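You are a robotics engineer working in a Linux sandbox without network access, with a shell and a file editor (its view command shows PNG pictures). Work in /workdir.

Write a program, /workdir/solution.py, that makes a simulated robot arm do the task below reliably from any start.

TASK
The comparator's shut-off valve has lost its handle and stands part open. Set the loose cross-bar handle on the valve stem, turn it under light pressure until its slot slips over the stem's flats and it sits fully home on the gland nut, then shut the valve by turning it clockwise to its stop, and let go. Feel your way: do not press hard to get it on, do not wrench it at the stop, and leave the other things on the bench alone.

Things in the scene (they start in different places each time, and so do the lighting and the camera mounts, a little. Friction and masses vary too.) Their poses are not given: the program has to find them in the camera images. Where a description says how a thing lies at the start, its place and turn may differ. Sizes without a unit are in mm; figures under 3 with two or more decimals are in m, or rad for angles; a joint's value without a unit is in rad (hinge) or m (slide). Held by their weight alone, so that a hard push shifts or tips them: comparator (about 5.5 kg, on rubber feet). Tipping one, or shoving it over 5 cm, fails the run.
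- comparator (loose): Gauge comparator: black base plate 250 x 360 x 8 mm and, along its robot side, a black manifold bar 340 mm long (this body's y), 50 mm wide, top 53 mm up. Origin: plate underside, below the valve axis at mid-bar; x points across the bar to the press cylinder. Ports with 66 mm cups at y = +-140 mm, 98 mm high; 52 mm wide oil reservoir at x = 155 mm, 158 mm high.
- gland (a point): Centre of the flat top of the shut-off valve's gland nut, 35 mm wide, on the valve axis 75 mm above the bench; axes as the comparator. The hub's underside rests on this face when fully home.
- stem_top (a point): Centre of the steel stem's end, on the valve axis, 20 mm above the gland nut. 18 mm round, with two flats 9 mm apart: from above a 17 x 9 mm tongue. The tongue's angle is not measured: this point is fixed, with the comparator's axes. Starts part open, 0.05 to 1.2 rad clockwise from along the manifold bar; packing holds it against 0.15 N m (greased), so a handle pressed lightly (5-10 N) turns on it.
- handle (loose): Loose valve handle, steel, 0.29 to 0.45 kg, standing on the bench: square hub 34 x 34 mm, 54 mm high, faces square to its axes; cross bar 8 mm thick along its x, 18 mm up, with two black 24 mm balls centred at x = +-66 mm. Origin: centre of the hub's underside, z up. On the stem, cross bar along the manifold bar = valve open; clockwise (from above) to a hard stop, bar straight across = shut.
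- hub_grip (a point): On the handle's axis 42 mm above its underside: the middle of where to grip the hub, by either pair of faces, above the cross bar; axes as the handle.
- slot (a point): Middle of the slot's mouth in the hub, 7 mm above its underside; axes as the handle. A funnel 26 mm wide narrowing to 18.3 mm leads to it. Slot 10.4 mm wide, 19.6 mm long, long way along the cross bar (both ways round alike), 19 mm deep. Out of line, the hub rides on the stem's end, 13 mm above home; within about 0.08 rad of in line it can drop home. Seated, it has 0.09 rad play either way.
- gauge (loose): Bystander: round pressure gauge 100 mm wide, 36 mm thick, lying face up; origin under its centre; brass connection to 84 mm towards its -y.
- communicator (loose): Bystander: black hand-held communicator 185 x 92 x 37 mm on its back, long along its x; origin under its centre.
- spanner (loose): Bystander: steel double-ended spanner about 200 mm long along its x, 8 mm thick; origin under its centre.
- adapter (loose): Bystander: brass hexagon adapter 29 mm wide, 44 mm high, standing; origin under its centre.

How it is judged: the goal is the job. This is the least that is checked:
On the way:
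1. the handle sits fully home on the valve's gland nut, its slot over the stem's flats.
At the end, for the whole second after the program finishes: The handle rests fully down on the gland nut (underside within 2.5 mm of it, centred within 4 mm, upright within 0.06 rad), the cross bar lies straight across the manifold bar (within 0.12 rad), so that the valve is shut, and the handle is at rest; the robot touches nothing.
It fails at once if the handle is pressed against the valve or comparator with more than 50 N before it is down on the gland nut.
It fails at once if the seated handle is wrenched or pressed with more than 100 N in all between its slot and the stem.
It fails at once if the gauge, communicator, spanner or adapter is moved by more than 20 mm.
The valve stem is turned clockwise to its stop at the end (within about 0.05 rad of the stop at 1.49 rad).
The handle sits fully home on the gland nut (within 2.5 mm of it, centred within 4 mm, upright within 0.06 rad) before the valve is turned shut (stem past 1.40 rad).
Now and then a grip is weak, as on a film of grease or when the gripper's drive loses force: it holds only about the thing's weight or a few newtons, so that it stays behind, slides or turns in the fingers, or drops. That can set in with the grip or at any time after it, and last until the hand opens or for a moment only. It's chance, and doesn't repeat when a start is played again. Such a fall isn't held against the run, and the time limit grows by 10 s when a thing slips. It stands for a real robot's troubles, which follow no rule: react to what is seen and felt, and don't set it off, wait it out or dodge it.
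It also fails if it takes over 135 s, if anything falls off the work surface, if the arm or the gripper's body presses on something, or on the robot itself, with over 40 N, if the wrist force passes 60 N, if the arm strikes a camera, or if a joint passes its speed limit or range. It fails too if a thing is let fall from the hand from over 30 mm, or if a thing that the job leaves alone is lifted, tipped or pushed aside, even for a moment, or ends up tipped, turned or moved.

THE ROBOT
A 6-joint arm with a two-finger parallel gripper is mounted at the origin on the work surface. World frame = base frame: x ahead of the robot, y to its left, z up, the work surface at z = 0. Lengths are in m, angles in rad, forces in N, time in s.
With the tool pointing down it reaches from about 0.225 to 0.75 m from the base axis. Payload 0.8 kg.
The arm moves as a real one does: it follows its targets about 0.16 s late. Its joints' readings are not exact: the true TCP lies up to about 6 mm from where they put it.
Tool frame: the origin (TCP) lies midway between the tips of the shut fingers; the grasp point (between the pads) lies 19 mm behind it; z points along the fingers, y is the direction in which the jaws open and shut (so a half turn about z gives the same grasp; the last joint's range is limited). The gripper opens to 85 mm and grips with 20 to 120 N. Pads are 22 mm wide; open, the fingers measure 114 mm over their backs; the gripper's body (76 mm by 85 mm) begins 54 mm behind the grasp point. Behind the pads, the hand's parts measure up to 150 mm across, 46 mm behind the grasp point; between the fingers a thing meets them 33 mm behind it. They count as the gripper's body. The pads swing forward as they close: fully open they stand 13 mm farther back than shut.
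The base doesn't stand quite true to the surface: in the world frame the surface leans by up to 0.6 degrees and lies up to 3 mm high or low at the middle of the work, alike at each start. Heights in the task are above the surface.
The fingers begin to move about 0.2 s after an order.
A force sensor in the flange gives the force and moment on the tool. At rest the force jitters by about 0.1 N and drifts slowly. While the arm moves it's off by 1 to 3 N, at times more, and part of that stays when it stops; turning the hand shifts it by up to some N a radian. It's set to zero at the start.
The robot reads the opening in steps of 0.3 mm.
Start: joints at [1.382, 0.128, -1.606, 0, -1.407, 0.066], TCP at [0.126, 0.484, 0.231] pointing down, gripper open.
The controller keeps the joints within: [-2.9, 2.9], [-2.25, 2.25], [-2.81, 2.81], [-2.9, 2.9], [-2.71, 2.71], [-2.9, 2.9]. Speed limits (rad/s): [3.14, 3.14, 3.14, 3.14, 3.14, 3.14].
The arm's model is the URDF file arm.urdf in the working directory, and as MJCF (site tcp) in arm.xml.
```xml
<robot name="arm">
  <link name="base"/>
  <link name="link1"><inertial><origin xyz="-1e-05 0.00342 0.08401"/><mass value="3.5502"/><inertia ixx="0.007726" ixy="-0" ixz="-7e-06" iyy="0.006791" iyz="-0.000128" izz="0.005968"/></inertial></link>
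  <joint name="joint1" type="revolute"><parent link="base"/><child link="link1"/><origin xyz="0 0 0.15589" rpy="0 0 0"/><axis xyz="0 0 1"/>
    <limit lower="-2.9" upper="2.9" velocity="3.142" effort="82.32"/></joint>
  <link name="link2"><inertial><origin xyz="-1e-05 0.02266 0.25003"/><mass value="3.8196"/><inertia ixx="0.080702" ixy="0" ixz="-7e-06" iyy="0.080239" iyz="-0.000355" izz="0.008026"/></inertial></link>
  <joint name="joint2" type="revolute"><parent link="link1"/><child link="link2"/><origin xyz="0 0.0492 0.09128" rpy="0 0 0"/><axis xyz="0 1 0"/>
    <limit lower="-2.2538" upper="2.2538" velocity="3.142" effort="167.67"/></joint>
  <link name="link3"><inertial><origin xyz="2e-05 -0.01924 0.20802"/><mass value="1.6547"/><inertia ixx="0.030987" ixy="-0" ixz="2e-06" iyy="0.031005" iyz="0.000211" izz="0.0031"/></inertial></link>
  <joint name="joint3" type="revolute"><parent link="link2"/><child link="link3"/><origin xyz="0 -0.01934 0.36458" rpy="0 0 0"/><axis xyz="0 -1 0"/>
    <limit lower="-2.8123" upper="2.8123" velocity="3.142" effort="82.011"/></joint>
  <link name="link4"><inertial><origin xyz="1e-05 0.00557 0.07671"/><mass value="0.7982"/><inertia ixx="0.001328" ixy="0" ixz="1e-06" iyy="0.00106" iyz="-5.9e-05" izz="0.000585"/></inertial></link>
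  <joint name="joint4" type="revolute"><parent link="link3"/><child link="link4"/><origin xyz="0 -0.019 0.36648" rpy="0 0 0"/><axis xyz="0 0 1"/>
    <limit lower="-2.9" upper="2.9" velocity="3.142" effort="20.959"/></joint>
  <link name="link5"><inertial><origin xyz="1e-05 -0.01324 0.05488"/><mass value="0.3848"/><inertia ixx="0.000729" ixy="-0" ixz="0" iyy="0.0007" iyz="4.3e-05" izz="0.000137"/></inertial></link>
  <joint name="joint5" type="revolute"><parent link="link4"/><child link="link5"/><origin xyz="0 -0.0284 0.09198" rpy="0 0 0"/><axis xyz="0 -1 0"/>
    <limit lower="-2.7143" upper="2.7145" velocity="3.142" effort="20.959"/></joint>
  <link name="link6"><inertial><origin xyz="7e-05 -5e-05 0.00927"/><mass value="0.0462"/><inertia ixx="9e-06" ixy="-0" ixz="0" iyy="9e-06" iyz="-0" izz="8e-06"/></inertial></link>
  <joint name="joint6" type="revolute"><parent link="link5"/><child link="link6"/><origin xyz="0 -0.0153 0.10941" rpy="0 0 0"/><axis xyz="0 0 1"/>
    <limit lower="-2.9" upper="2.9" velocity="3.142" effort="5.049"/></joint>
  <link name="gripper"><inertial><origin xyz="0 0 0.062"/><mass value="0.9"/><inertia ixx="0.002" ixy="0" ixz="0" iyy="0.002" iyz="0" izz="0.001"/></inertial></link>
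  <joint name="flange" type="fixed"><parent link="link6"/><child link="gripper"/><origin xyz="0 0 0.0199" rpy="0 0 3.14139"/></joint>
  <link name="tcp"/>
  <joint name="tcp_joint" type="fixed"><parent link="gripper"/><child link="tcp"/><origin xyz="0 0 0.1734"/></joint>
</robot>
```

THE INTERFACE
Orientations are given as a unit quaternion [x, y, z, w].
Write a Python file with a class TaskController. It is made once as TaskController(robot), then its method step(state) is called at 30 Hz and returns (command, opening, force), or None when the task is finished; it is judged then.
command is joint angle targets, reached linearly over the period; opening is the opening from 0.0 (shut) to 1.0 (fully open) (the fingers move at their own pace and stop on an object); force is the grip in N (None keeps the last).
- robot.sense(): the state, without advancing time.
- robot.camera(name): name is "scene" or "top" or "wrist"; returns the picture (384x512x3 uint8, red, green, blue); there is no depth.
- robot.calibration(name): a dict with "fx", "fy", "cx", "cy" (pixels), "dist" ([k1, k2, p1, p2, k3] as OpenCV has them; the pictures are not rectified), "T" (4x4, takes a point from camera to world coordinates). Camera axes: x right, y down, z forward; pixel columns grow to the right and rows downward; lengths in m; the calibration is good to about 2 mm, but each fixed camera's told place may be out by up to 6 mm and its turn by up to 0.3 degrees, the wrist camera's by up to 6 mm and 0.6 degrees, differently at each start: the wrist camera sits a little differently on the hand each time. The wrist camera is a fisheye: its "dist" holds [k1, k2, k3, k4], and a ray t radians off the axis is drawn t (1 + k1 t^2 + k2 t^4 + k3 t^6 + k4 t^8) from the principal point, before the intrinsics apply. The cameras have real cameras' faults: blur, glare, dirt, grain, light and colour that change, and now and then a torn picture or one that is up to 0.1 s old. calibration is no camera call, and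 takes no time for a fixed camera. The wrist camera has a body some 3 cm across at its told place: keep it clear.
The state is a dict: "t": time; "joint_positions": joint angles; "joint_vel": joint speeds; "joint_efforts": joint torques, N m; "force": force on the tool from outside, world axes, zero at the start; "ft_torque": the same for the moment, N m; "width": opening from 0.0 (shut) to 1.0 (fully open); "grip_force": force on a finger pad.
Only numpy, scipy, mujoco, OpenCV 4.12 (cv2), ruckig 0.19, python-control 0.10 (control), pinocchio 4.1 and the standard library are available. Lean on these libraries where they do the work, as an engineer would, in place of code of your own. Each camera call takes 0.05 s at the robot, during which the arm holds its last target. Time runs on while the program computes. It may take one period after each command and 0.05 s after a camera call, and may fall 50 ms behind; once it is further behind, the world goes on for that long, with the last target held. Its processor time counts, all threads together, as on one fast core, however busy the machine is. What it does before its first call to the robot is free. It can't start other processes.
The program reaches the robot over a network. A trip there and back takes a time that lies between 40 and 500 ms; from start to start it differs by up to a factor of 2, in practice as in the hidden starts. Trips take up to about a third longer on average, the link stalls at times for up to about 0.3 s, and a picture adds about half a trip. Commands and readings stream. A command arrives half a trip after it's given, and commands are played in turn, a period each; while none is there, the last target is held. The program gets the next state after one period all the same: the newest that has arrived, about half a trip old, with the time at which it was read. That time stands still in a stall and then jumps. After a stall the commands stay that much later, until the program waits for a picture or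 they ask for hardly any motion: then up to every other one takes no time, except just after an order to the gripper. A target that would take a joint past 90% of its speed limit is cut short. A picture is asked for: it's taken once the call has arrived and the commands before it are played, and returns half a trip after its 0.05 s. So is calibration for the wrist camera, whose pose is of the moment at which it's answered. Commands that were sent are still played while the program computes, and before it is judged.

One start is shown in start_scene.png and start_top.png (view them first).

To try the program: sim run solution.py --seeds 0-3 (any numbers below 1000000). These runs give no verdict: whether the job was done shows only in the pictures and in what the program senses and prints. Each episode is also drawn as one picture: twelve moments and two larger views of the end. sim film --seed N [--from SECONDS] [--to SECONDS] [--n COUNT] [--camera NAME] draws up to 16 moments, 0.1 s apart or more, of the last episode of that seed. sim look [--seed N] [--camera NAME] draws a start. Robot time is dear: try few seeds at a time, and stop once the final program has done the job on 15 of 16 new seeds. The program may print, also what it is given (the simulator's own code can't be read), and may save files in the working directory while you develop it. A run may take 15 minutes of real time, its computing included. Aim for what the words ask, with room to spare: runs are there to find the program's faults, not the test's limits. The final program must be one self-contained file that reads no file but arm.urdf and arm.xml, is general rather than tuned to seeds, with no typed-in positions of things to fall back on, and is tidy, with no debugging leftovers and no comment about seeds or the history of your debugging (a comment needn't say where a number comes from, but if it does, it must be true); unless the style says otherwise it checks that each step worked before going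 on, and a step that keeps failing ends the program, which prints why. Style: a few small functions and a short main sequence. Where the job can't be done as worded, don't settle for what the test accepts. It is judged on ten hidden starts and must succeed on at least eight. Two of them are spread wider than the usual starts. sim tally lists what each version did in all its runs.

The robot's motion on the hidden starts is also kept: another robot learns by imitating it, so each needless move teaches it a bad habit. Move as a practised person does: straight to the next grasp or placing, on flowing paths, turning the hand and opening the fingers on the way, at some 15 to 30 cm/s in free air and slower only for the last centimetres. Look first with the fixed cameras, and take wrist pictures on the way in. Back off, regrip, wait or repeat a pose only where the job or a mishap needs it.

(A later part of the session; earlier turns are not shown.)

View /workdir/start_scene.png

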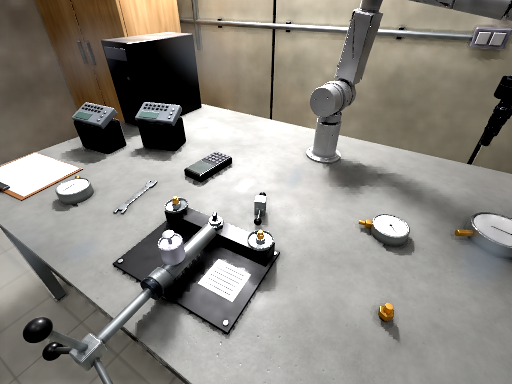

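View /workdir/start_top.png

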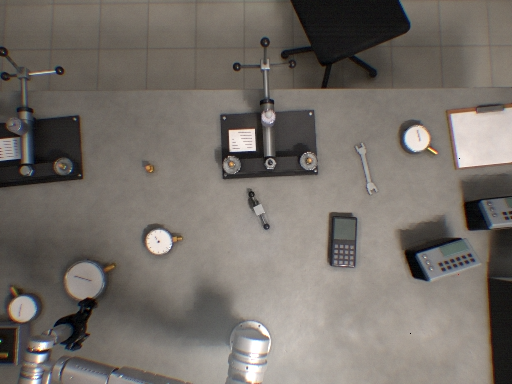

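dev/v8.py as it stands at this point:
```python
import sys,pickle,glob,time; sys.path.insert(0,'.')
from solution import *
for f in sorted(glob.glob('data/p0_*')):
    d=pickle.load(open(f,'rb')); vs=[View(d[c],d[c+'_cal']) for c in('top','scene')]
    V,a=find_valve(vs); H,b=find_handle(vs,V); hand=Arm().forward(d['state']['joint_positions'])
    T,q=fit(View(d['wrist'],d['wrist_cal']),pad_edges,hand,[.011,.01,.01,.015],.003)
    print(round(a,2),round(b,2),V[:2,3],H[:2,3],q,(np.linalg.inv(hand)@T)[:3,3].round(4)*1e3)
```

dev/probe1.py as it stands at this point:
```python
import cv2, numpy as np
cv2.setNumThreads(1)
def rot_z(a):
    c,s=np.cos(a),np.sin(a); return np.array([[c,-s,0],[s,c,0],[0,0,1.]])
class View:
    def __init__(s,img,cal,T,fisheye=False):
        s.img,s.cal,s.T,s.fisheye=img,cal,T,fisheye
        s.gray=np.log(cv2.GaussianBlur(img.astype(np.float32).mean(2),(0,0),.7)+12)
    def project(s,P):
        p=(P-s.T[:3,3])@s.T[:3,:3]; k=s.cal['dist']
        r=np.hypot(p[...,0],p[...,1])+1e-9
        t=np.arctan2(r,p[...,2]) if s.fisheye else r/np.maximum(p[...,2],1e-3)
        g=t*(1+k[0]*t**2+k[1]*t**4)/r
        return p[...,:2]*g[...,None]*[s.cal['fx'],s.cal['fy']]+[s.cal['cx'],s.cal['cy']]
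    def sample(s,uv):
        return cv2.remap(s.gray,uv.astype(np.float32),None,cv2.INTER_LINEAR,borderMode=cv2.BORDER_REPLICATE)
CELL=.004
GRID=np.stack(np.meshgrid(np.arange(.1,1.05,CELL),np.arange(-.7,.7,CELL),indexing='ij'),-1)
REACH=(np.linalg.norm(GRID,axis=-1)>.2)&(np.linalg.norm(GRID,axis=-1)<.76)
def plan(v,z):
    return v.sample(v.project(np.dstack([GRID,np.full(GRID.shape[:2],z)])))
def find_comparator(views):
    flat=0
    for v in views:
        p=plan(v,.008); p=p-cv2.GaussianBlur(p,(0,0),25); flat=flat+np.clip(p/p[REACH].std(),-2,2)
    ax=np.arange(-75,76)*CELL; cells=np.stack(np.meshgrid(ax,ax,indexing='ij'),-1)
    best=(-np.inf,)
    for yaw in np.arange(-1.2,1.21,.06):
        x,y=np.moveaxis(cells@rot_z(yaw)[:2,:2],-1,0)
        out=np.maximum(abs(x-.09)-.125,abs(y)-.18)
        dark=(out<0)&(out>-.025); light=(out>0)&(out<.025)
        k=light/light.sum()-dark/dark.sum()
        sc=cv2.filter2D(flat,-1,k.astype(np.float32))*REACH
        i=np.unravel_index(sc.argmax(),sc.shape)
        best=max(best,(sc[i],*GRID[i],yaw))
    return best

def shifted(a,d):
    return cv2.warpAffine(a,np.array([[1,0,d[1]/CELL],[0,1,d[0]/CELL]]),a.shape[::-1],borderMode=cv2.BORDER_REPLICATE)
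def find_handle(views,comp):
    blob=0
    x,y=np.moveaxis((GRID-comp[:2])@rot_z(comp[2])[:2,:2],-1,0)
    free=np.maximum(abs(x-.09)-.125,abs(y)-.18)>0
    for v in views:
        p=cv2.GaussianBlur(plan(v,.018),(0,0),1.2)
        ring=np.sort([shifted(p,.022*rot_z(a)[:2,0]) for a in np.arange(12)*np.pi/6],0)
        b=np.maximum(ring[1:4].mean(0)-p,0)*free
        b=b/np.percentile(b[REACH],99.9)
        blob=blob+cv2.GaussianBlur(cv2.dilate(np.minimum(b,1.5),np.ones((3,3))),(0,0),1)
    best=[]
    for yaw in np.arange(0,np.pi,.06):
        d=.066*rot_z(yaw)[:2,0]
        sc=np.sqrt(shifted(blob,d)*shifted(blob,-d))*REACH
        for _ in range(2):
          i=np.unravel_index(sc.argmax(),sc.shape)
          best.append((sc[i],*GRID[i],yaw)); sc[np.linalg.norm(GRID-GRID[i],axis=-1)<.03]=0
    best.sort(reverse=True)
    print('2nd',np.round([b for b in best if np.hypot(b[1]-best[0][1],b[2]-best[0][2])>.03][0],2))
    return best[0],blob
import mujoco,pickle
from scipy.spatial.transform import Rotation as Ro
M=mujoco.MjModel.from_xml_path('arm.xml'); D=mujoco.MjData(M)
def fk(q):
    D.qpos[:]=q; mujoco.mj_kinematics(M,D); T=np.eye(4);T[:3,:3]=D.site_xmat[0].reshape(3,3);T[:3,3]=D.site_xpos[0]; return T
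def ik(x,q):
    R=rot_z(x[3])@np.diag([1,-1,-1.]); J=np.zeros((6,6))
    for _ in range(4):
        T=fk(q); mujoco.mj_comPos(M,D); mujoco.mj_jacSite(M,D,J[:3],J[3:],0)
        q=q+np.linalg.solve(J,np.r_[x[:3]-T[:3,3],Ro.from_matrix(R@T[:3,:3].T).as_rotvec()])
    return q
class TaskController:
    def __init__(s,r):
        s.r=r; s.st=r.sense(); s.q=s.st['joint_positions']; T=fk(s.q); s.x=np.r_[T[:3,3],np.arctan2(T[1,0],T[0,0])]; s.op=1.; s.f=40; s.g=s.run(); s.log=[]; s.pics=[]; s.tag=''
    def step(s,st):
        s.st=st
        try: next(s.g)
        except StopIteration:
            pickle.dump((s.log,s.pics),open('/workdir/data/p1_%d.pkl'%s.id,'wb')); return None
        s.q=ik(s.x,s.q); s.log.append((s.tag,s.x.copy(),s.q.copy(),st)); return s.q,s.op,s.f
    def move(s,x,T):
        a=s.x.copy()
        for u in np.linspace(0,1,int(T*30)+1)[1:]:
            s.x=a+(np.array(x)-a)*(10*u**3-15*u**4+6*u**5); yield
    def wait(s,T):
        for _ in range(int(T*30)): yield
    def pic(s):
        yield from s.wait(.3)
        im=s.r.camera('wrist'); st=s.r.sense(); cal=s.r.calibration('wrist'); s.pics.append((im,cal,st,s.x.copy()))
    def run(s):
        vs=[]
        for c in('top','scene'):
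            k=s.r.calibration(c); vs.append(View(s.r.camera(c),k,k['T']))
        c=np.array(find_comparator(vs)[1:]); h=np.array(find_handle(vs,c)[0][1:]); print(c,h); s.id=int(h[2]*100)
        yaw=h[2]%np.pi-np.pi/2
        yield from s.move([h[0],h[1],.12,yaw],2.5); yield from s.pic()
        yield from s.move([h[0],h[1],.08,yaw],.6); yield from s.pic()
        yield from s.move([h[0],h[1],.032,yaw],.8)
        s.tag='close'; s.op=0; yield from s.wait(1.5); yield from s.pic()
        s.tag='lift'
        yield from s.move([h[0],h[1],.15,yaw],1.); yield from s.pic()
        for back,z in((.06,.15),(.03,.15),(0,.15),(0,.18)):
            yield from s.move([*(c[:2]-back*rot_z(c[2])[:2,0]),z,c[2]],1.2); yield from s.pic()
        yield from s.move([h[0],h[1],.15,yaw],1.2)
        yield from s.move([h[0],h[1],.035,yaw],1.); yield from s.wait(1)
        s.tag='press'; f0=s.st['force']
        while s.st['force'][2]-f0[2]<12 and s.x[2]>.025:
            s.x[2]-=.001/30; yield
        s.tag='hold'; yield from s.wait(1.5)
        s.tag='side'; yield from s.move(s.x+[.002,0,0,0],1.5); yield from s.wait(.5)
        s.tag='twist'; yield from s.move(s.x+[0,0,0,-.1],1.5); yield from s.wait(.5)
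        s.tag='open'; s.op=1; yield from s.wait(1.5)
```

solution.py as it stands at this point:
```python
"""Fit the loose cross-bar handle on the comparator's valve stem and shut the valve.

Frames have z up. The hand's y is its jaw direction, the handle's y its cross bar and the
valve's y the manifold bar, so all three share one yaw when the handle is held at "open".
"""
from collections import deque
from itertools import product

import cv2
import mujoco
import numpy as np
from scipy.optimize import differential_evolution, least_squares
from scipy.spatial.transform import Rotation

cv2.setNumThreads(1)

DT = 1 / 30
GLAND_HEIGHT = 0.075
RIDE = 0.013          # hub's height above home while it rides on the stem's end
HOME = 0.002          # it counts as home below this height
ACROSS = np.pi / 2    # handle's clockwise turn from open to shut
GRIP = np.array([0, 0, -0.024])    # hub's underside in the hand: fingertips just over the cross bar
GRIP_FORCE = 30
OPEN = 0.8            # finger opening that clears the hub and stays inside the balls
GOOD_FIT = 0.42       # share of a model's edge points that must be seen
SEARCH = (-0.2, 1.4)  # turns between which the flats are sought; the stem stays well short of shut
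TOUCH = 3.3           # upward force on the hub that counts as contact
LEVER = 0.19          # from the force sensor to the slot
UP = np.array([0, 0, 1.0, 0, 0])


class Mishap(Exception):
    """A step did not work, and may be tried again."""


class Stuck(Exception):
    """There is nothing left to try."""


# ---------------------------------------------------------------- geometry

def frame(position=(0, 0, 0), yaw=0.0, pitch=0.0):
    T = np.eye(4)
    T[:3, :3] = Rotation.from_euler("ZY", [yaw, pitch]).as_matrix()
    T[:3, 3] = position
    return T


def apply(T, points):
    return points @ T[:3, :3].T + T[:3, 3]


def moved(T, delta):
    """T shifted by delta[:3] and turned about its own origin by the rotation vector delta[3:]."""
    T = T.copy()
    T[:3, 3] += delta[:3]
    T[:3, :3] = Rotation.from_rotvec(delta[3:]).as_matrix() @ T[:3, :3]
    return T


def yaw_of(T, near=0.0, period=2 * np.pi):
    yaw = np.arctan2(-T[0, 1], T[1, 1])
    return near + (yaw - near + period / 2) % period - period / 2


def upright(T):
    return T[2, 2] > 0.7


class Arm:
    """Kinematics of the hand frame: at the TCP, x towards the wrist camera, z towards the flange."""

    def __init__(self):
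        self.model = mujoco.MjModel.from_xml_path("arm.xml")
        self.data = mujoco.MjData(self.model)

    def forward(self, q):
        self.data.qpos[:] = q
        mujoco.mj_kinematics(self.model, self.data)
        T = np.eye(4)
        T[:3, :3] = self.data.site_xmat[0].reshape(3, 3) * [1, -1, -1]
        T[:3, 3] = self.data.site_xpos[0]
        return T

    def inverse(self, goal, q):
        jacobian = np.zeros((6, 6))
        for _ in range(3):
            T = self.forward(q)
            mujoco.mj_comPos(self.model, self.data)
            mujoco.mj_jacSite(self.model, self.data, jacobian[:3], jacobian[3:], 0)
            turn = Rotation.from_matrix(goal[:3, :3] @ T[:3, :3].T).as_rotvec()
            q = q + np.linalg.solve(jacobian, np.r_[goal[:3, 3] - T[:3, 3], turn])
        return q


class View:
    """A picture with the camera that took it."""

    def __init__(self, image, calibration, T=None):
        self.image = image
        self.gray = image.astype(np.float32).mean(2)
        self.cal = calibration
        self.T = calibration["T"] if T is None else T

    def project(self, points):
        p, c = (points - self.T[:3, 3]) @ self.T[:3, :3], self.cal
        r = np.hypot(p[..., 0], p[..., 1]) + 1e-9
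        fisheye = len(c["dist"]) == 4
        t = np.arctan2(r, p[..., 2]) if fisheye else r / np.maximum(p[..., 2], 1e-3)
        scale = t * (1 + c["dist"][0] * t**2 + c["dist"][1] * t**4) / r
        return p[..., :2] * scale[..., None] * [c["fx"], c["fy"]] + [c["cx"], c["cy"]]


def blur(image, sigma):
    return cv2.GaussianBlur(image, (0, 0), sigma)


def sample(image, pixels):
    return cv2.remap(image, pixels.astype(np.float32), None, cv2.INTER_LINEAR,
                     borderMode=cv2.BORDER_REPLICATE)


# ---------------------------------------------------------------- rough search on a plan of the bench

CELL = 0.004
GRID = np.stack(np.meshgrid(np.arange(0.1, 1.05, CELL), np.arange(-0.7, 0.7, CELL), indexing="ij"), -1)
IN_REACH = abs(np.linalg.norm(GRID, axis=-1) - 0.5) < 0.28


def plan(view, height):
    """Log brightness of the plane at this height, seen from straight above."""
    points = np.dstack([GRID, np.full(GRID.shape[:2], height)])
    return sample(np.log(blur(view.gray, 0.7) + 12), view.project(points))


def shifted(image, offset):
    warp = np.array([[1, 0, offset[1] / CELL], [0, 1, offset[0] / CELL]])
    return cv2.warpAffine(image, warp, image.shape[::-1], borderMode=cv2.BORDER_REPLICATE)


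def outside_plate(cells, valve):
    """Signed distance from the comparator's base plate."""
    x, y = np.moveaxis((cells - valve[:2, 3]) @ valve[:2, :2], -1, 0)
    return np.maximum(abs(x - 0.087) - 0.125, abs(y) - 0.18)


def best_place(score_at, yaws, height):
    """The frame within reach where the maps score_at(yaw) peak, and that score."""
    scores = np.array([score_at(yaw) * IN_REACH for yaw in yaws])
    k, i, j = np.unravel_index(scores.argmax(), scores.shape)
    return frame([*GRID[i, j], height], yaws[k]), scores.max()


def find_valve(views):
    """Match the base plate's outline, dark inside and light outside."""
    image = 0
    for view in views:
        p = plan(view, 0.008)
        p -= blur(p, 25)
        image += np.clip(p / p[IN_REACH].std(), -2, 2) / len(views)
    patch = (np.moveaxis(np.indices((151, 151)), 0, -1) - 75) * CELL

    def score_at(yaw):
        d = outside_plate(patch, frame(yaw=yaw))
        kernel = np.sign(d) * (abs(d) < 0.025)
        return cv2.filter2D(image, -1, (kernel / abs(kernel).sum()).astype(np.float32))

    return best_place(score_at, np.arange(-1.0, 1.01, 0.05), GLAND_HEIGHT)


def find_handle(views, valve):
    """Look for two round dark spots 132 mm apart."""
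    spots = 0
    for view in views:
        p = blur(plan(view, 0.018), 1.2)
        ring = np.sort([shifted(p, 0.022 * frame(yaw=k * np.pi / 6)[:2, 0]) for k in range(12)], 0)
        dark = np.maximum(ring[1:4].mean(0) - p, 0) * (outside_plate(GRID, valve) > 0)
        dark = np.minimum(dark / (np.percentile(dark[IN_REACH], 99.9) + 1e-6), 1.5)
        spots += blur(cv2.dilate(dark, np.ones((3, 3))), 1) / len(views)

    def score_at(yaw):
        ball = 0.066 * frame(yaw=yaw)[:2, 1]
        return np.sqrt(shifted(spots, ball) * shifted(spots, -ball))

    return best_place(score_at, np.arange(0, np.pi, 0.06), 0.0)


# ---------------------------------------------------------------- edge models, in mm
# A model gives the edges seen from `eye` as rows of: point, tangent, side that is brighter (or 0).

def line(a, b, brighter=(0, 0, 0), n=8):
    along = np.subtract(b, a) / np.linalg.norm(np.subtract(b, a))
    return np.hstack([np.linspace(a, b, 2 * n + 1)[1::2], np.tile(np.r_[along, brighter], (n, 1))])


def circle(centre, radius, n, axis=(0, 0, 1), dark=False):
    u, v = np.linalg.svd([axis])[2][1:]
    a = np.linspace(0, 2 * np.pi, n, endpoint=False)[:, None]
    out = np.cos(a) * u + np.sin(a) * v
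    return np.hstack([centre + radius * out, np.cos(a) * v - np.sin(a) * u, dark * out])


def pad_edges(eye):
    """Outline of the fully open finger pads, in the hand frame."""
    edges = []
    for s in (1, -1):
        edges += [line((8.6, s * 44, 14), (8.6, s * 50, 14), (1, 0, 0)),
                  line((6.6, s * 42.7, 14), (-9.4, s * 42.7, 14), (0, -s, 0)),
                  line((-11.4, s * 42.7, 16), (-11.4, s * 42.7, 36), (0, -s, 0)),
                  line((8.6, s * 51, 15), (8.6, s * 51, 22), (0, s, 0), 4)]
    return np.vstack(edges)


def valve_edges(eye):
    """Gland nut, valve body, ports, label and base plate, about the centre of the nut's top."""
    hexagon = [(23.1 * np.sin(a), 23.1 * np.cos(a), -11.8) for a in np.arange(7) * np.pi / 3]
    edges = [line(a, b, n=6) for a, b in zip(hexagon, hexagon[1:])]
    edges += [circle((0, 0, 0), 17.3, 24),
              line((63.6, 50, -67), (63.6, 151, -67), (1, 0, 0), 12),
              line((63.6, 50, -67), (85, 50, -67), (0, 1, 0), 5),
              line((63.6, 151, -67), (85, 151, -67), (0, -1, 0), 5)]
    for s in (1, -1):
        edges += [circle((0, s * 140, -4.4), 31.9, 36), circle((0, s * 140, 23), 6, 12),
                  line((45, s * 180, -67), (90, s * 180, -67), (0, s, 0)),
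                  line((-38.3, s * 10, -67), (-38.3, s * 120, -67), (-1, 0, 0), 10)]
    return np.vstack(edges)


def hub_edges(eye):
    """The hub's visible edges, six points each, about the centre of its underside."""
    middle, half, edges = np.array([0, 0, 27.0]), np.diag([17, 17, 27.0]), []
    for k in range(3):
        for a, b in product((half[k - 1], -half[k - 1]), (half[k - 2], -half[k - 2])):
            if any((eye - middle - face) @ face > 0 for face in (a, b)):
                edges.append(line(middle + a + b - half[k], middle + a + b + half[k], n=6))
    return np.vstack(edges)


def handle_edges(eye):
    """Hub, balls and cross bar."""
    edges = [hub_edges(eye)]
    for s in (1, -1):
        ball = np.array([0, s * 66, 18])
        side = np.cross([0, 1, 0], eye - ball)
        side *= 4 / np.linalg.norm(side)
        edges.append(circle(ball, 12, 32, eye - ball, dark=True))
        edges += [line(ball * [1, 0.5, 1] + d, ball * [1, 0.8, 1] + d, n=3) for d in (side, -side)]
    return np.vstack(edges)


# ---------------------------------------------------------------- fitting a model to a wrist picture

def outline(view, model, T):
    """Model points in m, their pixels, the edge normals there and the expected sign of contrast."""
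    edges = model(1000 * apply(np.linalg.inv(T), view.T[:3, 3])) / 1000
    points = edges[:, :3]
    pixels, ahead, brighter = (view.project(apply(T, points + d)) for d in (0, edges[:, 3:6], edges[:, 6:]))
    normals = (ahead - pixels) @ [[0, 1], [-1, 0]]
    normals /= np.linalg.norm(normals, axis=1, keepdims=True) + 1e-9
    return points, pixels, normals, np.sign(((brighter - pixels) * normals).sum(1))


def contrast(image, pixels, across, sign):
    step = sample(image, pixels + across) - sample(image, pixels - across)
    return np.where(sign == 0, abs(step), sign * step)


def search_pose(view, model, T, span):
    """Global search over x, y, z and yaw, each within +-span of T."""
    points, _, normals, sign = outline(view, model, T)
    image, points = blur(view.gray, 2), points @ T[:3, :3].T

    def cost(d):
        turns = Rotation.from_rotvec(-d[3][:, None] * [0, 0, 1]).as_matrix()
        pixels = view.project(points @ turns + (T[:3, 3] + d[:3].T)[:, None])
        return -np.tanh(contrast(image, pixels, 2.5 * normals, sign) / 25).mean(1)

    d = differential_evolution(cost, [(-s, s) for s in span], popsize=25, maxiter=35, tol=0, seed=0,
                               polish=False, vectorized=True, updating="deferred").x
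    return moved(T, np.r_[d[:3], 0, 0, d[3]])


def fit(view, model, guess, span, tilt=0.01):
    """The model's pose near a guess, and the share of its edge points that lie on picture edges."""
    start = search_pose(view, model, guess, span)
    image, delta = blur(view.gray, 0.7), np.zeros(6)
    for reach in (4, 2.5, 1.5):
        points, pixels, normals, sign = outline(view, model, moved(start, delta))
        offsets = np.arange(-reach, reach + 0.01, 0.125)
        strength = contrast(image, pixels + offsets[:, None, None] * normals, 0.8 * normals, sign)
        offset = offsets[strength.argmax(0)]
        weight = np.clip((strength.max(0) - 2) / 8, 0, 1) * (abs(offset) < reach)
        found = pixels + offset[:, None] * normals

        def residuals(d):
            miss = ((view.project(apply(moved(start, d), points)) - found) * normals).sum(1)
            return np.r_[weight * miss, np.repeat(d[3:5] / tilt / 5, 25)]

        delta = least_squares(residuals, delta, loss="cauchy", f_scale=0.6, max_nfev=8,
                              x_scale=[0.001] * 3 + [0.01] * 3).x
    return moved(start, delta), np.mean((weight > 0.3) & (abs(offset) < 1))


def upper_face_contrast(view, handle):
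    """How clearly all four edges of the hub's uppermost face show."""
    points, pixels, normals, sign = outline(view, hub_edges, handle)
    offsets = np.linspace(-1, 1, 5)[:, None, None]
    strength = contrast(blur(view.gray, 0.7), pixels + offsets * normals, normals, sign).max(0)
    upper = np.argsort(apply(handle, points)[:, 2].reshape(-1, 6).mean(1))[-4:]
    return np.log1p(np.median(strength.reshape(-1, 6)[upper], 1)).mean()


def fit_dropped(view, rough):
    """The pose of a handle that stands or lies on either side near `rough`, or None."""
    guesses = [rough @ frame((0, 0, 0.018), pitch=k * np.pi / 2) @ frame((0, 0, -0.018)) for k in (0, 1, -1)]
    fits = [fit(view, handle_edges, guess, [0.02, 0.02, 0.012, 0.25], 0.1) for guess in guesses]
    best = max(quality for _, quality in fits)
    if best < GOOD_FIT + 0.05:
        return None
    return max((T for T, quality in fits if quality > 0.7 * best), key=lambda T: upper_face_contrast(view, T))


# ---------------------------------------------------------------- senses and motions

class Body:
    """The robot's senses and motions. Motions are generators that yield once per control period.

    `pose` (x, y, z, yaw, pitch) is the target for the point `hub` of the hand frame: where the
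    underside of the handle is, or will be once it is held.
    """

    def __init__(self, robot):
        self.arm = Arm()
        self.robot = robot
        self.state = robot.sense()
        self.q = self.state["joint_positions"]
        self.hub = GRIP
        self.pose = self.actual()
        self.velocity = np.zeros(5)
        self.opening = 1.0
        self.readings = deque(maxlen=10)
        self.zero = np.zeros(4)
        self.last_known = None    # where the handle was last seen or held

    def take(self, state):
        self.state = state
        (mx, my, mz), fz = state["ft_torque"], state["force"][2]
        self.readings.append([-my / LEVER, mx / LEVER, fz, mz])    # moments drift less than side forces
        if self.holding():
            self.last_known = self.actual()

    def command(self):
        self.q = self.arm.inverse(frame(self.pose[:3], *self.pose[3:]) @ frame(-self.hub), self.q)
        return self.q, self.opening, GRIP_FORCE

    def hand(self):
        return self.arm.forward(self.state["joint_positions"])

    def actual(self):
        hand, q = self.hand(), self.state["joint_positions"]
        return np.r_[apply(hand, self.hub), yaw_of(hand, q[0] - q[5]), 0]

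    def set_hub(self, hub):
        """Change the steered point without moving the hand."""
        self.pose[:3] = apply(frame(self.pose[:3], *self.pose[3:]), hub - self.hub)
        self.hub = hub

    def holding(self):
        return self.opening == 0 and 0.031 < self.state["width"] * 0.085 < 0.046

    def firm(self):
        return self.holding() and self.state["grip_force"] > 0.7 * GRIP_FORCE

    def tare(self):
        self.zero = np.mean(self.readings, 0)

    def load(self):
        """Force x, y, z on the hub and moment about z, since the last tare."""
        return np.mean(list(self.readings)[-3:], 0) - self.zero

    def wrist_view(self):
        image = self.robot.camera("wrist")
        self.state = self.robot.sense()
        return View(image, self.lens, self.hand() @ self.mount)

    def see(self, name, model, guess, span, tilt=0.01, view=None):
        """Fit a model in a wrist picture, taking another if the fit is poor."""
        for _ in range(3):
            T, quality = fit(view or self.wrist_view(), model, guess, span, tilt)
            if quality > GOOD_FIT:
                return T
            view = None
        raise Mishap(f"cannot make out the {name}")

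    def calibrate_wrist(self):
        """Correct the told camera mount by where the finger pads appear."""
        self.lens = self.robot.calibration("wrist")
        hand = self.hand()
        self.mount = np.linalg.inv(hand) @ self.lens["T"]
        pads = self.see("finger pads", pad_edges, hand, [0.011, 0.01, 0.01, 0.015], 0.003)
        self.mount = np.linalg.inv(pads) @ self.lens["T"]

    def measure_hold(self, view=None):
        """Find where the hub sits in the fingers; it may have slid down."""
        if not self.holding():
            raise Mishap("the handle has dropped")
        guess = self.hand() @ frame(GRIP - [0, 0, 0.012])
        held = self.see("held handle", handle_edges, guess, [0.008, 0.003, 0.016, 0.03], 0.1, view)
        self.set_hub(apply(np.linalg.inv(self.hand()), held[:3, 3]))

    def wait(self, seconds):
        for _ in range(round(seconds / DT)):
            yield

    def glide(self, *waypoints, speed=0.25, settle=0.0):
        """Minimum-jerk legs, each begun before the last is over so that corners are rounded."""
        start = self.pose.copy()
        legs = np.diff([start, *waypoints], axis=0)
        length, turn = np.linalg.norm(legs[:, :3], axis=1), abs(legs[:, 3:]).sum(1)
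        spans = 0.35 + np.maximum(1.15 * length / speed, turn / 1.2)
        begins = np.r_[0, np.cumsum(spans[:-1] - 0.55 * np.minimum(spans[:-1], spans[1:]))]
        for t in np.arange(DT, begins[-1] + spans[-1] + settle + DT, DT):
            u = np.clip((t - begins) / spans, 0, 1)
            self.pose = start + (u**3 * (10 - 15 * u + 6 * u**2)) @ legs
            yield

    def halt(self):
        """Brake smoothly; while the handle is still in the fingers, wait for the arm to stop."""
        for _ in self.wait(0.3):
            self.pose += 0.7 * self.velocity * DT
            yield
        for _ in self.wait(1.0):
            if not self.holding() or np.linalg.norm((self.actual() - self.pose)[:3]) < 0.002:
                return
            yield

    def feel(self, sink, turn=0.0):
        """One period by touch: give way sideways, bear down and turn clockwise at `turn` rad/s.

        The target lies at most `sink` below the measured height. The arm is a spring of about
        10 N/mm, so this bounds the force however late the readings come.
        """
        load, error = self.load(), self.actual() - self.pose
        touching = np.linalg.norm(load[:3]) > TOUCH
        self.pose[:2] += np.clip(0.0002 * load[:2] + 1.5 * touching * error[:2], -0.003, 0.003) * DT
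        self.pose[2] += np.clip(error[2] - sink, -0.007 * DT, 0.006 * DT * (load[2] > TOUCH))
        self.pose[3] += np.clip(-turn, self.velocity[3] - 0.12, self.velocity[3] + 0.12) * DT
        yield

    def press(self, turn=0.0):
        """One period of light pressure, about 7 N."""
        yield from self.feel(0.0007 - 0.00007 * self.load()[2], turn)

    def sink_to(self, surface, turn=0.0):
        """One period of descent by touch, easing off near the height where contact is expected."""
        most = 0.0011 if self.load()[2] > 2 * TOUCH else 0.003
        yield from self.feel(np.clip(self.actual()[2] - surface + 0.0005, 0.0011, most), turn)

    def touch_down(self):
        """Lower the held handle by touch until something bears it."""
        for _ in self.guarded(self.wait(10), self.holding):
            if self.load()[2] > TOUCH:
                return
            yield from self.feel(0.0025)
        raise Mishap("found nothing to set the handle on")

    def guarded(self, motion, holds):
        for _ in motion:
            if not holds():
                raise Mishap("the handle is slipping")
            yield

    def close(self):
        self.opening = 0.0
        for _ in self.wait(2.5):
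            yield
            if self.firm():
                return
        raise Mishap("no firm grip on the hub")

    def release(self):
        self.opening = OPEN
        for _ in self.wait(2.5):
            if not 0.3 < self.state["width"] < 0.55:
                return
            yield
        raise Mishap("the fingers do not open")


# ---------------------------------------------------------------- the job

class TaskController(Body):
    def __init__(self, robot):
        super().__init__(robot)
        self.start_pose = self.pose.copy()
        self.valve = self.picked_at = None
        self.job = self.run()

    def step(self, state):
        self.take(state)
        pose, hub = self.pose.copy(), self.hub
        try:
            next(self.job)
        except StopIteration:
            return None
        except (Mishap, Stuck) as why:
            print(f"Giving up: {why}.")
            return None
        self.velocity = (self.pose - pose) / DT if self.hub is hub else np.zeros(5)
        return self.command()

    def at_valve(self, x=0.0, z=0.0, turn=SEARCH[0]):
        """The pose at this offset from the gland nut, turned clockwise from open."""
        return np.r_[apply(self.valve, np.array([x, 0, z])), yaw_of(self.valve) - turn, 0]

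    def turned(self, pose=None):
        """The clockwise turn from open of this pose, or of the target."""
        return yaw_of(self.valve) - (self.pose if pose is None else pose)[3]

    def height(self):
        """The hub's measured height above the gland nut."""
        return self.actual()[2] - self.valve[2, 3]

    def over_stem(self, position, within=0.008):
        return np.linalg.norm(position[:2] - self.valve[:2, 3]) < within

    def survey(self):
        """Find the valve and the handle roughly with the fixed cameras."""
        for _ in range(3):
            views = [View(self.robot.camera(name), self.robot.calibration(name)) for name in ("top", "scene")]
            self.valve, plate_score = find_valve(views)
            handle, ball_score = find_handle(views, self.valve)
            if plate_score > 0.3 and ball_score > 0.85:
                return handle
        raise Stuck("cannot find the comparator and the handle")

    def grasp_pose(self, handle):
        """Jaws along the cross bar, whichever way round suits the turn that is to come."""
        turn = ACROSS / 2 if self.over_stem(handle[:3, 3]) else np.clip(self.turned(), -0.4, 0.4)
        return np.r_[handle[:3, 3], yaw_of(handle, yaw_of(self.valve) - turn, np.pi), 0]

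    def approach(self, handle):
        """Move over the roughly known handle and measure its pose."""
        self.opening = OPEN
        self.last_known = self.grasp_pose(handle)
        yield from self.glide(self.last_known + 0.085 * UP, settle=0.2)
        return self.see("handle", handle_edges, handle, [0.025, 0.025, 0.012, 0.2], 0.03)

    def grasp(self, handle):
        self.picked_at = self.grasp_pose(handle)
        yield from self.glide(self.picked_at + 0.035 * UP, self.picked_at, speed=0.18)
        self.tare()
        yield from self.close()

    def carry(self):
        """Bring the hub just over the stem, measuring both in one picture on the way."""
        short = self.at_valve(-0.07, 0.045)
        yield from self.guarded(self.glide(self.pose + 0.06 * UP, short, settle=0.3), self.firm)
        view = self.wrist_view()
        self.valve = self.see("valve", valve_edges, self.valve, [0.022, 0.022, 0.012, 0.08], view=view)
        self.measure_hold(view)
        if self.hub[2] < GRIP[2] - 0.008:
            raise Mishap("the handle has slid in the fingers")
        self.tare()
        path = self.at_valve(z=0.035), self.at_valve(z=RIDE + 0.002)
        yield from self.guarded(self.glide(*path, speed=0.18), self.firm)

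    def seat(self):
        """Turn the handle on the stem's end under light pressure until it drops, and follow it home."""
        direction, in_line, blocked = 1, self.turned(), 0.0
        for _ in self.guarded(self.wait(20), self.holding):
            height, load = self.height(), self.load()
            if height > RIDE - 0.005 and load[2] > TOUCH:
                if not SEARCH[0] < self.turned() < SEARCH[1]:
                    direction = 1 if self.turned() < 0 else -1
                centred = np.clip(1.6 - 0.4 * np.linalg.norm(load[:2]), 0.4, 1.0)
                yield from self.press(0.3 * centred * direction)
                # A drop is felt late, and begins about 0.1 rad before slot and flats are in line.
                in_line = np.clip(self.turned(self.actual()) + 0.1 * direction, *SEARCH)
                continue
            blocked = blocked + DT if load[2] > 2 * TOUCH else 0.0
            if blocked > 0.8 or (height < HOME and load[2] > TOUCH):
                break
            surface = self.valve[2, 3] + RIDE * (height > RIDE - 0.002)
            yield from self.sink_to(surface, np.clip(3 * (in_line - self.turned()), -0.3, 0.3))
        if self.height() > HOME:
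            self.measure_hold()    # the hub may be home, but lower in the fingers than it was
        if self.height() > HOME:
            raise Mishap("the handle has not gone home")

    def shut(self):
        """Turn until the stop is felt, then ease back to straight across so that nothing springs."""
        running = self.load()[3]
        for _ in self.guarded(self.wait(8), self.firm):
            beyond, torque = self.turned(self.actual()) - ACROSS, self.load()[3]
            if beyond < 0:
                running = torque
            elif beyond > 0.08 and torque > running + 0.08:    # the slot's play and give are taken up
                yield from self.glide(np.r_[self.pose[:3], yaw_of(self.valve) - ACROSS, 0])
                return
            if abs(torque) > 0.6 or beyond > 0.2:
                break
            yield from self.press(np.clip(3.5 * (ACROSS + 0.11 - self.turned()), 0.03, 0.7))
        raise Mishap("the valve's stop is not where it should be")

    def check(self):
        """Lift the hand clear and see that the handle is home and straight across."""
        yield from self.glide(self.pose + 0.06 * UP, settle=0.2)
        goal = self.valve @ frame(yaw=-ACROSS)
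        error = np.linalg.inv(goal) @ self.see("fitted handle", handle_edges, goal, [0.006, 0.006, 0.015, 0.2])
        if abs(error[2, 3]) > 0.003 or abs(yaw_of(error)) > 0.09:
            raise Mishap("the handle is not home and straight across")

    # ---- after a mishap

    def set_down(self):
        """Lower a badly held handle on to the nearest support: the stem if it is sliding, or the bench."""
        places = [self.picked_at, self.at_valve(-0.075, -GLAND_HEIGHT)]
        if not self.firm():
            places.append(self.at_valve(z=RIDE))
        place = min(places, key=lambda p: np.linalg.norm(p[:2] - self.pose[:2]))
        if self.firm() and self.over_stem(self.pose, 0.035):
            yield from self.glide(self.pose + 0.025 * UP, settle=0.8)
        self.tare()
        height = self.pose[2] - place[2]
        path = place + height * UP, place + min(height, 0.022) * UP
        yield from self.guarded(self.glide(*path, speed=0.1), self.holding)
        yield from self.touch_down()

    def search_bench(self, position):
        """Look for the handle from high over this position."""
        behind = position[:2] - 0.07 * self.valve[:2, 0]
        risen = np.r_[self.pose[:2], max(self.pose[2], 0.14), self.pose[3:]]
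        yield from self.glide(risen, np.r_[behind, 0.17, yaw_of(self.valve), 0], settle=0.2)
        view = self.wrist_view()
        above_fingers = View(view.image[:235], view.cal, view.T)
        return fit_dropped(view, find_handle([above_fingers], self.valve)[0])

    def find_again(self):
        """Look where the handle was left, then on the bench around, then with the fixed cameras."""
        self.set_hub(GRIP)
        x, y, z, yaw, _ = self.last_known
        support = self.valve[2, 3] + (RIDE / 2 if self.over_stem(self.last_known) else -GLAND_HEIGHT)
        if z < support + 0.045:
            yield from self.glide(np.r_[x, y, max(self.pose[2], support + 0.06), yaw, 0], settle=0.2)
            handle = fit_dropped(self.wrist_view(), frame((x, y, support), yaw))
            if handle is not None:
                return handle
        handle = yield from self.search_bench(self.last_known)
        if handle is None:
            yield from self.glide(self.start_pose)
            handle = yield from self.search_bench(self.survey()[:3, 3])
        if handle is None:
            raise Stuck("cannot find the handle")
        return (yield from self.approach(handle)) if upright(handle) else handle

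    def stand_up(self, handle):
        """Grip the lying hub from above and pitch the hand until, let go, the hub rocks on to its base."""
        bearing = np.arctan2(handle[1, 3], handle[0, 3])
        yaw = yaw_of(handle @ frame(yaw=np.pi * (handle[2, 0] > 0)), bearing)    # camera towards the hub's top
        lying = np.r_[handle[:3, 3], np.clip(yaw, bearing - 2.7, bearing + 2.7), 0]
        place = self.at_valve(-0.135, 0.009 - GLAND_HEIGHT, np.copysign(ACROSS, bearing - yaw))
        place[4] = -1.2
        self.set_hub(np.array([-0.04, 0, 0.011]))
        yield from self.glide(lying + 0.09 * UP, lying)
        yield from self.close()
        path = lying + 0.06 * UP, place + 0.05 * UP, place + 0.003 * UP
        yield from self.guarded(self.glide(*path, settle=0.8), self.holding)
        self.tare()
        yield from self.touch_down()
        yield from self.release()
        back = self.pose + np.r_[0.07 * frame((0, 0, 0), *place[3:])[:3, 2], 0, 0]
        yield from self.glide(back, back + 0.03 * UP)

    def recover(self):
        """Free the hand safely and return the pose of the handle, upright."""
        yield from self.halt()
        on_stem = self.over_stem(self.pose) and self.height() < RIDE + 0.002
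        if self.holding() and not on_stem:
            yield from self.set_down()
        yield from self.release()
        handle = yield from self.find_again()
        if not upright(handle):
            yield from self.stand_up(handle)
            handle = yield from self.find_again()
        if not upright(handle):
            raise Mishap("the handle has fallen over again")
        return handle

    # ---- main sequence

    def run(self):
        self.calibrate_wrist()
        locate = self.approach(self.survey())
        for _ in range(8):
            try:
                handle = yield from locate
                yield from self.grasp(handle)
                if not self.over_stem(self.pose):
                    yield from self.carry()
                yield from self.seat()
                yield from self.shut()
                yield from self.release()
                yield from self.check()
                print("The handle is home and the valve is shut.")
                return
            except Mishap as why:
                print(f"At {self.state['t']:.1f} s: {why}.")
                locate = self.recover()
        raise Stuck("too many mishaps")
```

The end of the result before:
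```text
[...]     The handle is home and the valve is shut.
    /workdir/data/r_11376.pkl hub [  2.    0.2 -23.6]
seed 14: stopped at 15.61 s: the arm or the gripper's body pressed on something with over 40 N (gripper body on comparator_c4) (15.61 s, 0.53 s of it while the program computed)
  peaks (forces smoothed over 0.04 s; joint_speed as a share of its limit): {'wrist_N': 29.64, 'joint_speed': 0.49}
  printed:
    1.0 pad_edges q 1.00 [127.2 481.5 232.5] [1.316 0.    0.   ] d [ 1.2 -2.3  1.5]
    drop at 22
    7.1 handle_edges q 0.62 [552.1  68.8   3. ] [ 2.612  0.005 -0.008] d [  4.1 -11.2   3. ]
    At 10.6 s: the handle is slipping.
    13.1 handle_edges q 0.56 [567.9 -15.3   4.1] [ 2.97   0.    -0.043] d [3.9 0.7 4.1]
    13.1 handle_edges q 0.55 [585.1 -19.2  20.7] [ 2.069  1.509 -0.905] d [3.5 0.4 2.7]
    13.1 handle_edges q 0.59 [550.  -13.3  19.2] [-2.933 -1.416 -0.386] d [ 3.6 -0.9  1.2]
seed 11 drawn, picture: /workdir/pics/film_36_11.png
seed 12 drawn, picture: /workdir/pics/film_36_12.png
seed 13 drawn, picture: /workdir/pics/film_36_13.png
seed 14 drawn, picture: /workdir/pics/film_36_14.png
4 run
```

```bash
cd /workdir; python3 - <<'E'
import sys,pickle,numpy as np,cv2
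ims=[]
for f,ii in ((9145,(5,6,7)),(92853,(4,5,6,7,8))):
    L=pickle.load(open('data/r_%s.pkl'%f,'rb')); ims+=[L['views'][i][0] for i in range(len(L['views'])) if i>=5 and L['views'][i][0].shape[0]==384][:4]
cv2.imwrite('pics/b.png',np.vstack([np.hstack(ims[i:i+4]) for i in range(0,len(ims),4)])[...,::-1])
E
sim film --seed 11 --from 16 --to 28 --n 16
```

View /workdir/pics/b.png

View /workdir/pics/film_36_14.png

```text
picture: /workdir/pics/part_1_11.png
```

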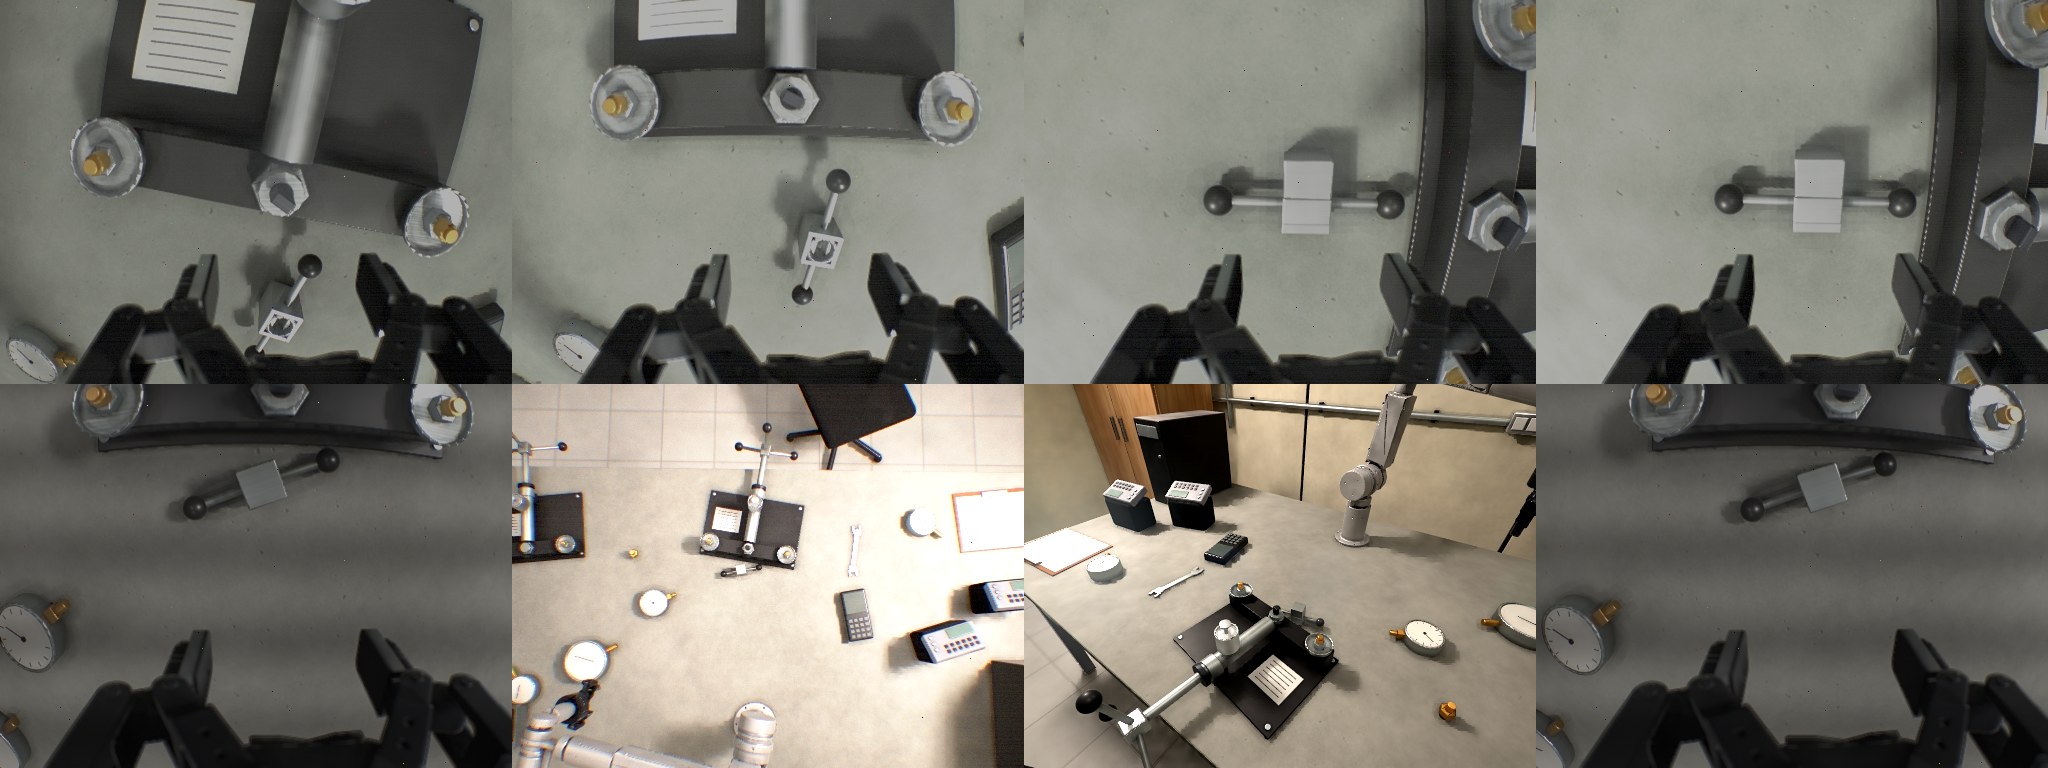

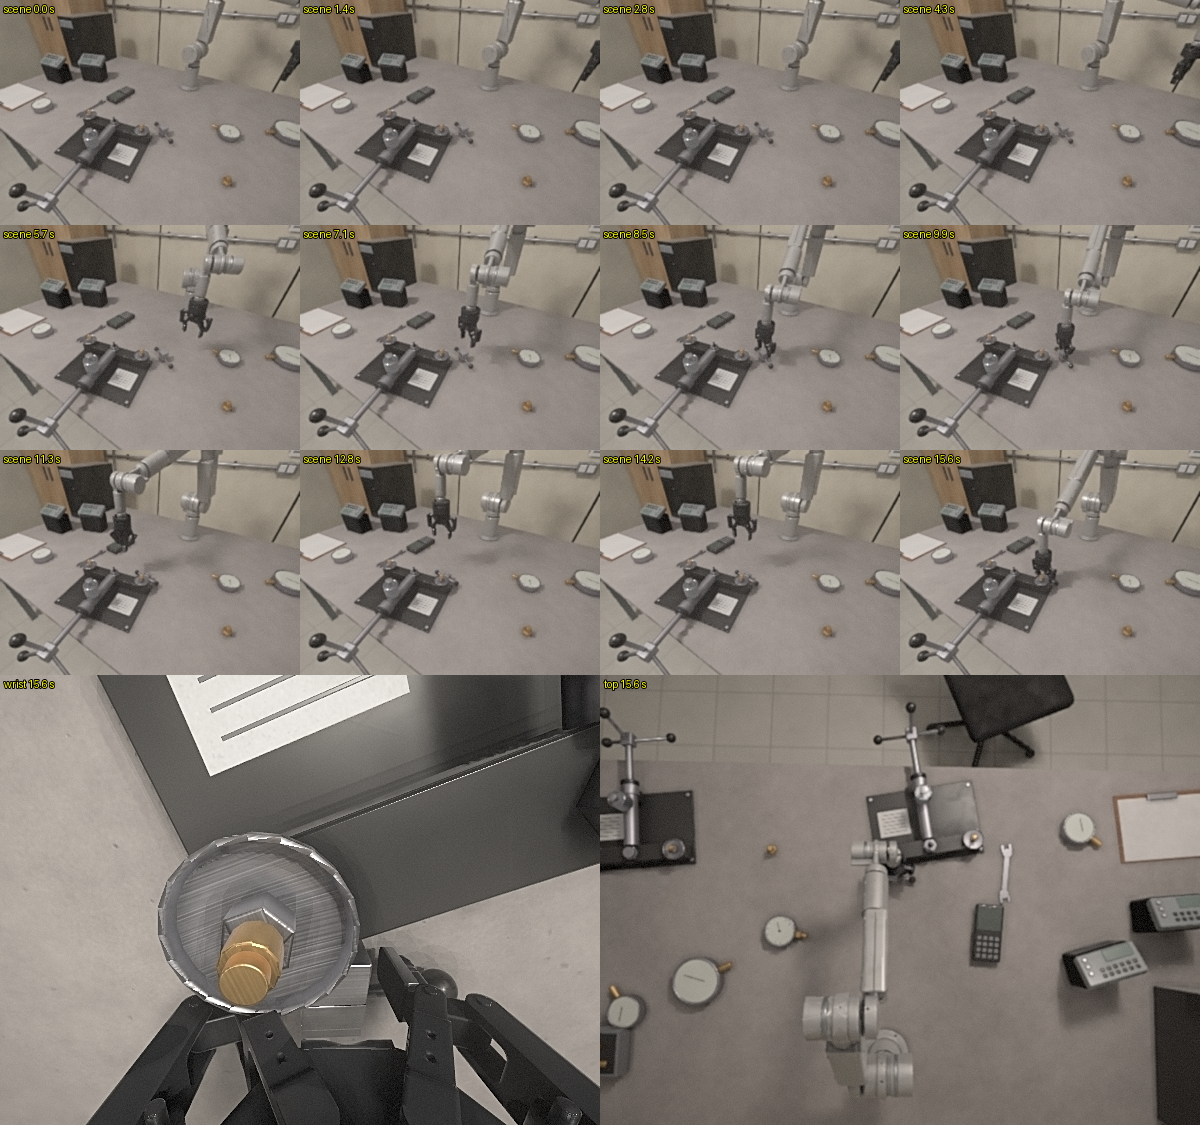

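```bash
cd /workdir; python3 - <<'E'
s=open('solution.py').read()
def between(a,b,new):
    global s
    i=s.index(a); j=s.index(b,i) if b else len(s); s=s[:i]+new+s[j:]
def rep(a,b):
    global s
    assert a in s,a
    s=s.replace(a,b)
between('def find_handle','    def score_at(yaw):\n        ball','''def find_handle(views, valve, region=IN_REACH):
    """Look for two round dark spots 132 mm apart, with the black plate painted out."""
    spots, plate = 0, outside_plate(GRID, valve) < 0.004
    for view in views:
        p = plan(view, 0.018)
        p = blur(np.where(plate, np.median(p[region & ~plate]), p), 1.2)
        ring = np.sort([shifted(p, 0.022 * frame(yaw=k * np.pi / 6)[:2, 0]) for k in range(12)], 0)
        dark = np.maximum(ring[1:4].mean(0) - p, 0) * ~plate
        dark = np.minimum(dark / (np.percentile(dark[IN_REACH], 99.9) + 1e-6), 1.5)
        spots += blur(cv2.dilate(dark, np.ones((3, 3))), 1) / len(views)

''')
rep('shifted(spots, -ball))','shifted(spots, -ball)) * region')
between('def fit_dropped','    best = max','''def fit_dropped(view, rough):
    """The pose of a handle that stands, lies on either side or is upside down near `rough`, or None."""
    stances = [(0, 0.018), (np.pi / 2, 0.017), (-np.pi / 2, 0.017), (np.pi, 0.036)]    # pitch, height of the bar
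    guesses = [rough @ frame((0, 0, bar), pitch=pitch) @ frame((0, 0, -0.018)) for pitch, bar in stances]
    fits = [fit(view, handle_edges, guess, [0.02, 0.02, 0.008, 0.25], 0.1) for guess in guesses]
''')
rep('''        above_fingers = View(view.image[:235], view.cal, view.T)
        return fit_dropped(view, find_handle([above_fingers], self.valve)[0])''','''        above_fingers = View(view.image[:250], view.cal, view.T)
        nearby = np.linalg.norm(GRID - position[:2], axis=-1) < 0.16
        return fit_dropped(view, find_handle([above_fingers], self.valve, nearby)[0])''')
between('    def stand_up','        yield from self.close()\n        path = lying','''    def roll_over(self, handle):
        """Grip the fallen hub from above and pitch the hand until, let go, it rocks a quarter turn."""
        bearing = np.arctan2(handle[1, 3], handle[0, 3])
        yaw = yaw_of(handle @ frame(yaw=np.pi * (handle[2, 0] > 0)), bearing)    # camera towards the hub's top
        middle = apply(handle, np.array([0, 0, 0.027]))
        lying = np.r_[middle, np.clip(yaw, bearing - 2.7, bearing + 2.7), 0]
        place = self.at_valve(-0.135, 0.036 - GLAND_HEIGHT, np.copysign(ACROSS, bearing - yaw))
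        place[4] = -1.2
        self.set_hub(np.array([-0.017 if handle[2, 2] < -0.7 else -0.009, 0, 0.006]))    # pads beside the bar
        yield from self.glide(lying + 0.09 * UP, lying)
''')
rep("place + 0.05 * UP, place + 0.003 * UP","place + 0.04 * UP, place")
between('        handle = yield from self.find_again()\n','    # ---- main','''        for _ in range(4):
            handle = yield from self.find_again()
            if upright(handle):
                return handle
            yield from self.roll_over(handle)
        raise Stuck("the handle will not stand")

''')
rep('''    `pose` (x, y, z, yaw, pitch) is the target for the point `hub` of the hand frame: where the
    underside of the handle is, or will be once it is held.''','''    `pose` (x, y, z, yaw, pitch) is the target for the point `hub` of the hand frame: normally
    where the underside of the handle is, or will be once it is held.''')
open('solution.py','w').write(s)
E
python3 dev/v8.py | cut -c1-50; python3 - <<'E'
import pickle
from solution import *
np.set_printoptions(precision=3,suppress=True)
for f in (9145,92853,11376):
    L=pickle.load(open('data/r_%s.pkl'%f,'rb')); V=[x for x in L['fits'] if x[0]=='valve_edges'][0][5]
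    for i,(im,cal,T) in enumerate(L['views']):
        if im.shape[0]<384:
            v=View(*L['views'][i-1]); near=np.linalg.norm(GRID-(T[:2,3]-.01*V[:2,0]),axis=-1)<.16
            R,sc=find_handle([View(v.image[:250],cal,T)],V,near); H=fit_dropped(v,R); print(f,R[:2,3],round(sc,2),None if H is None else (H[:3,3],H[:3,2]))
    if f==92853:
        vs=[View(*x) for x in L['views'] if len(x[1]['dist'])==5][2:]; V,_=find_valve(vs); print('survey',find_handle(vs,V)[0][:2,3])
E
```

```text
0.78 1.3 [ 0.66  -0.024] [ 0.476 -0.152] 1.0 [ 4.7
0.71 1.26 [ 0.624 -0.068] [ 0.388 -0.176] 1.0 [-2.
0.74 1.32 [ 0.664 -0.016] [0.444 0.08 ] 1.0 [ 1.1 
0.81 1.07 [ 0.676 -0.08 ] [0.428 0.016] 0.92857142
0.73 1.39 [0.624 0.032] [0.476 0.004] 1.0 [2.8 0. 
0.73 1.45 [0.596 0.076] [0.428 0.136] 0.9464285714
0.62 1.25 [ 0.672 -0.068] [0.416 0.056] 1.0 [-4.  
0.48 1.4 [0.668 0.124] [0.516 0.06 ] 0.98214285714
0.82 1.43 [ 0.656 -0.008] [0.536 0.096] 1.0 [-4.  
0.77 1.44 [ 0.66  -0.028] [0.468 0.032] 1.0 [ 0.8 
0.6 1.32 [0.656 0.076] [ 0.436 -0.012] 1.0 [-1.6  
0.74 1.43 [ 0.696 -0.052] [0.44  0.172] 1.0 [ 0.7 
0.67 1.34 [0.628 0.104] [0.476 0.076] 1.0 [ 1.8 -0
0.65 1.39 [0.588 0.112] [0.428 0.036] 1.0 [0.6 1.3
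9145 [ 0.556 -0.084] 1.19 None
92853 [0.552 0.052] 1.31 (array([0.55 , 0.05 , 0.001]), array([-0.019, -0.011,  1.   ]))
92853 [0.552 0.052] 1.36 (array([0.552, 0.05 , 0.001]), array([-0.02 , -0.008,  1.   ]))
survey [0.556 0.06 ]
11376 [ 0.596 -0.06 ] 1.49 (array([ 0.609, -0.064,  0.017]), array([-0.876,  0.483, -0.005]))
```

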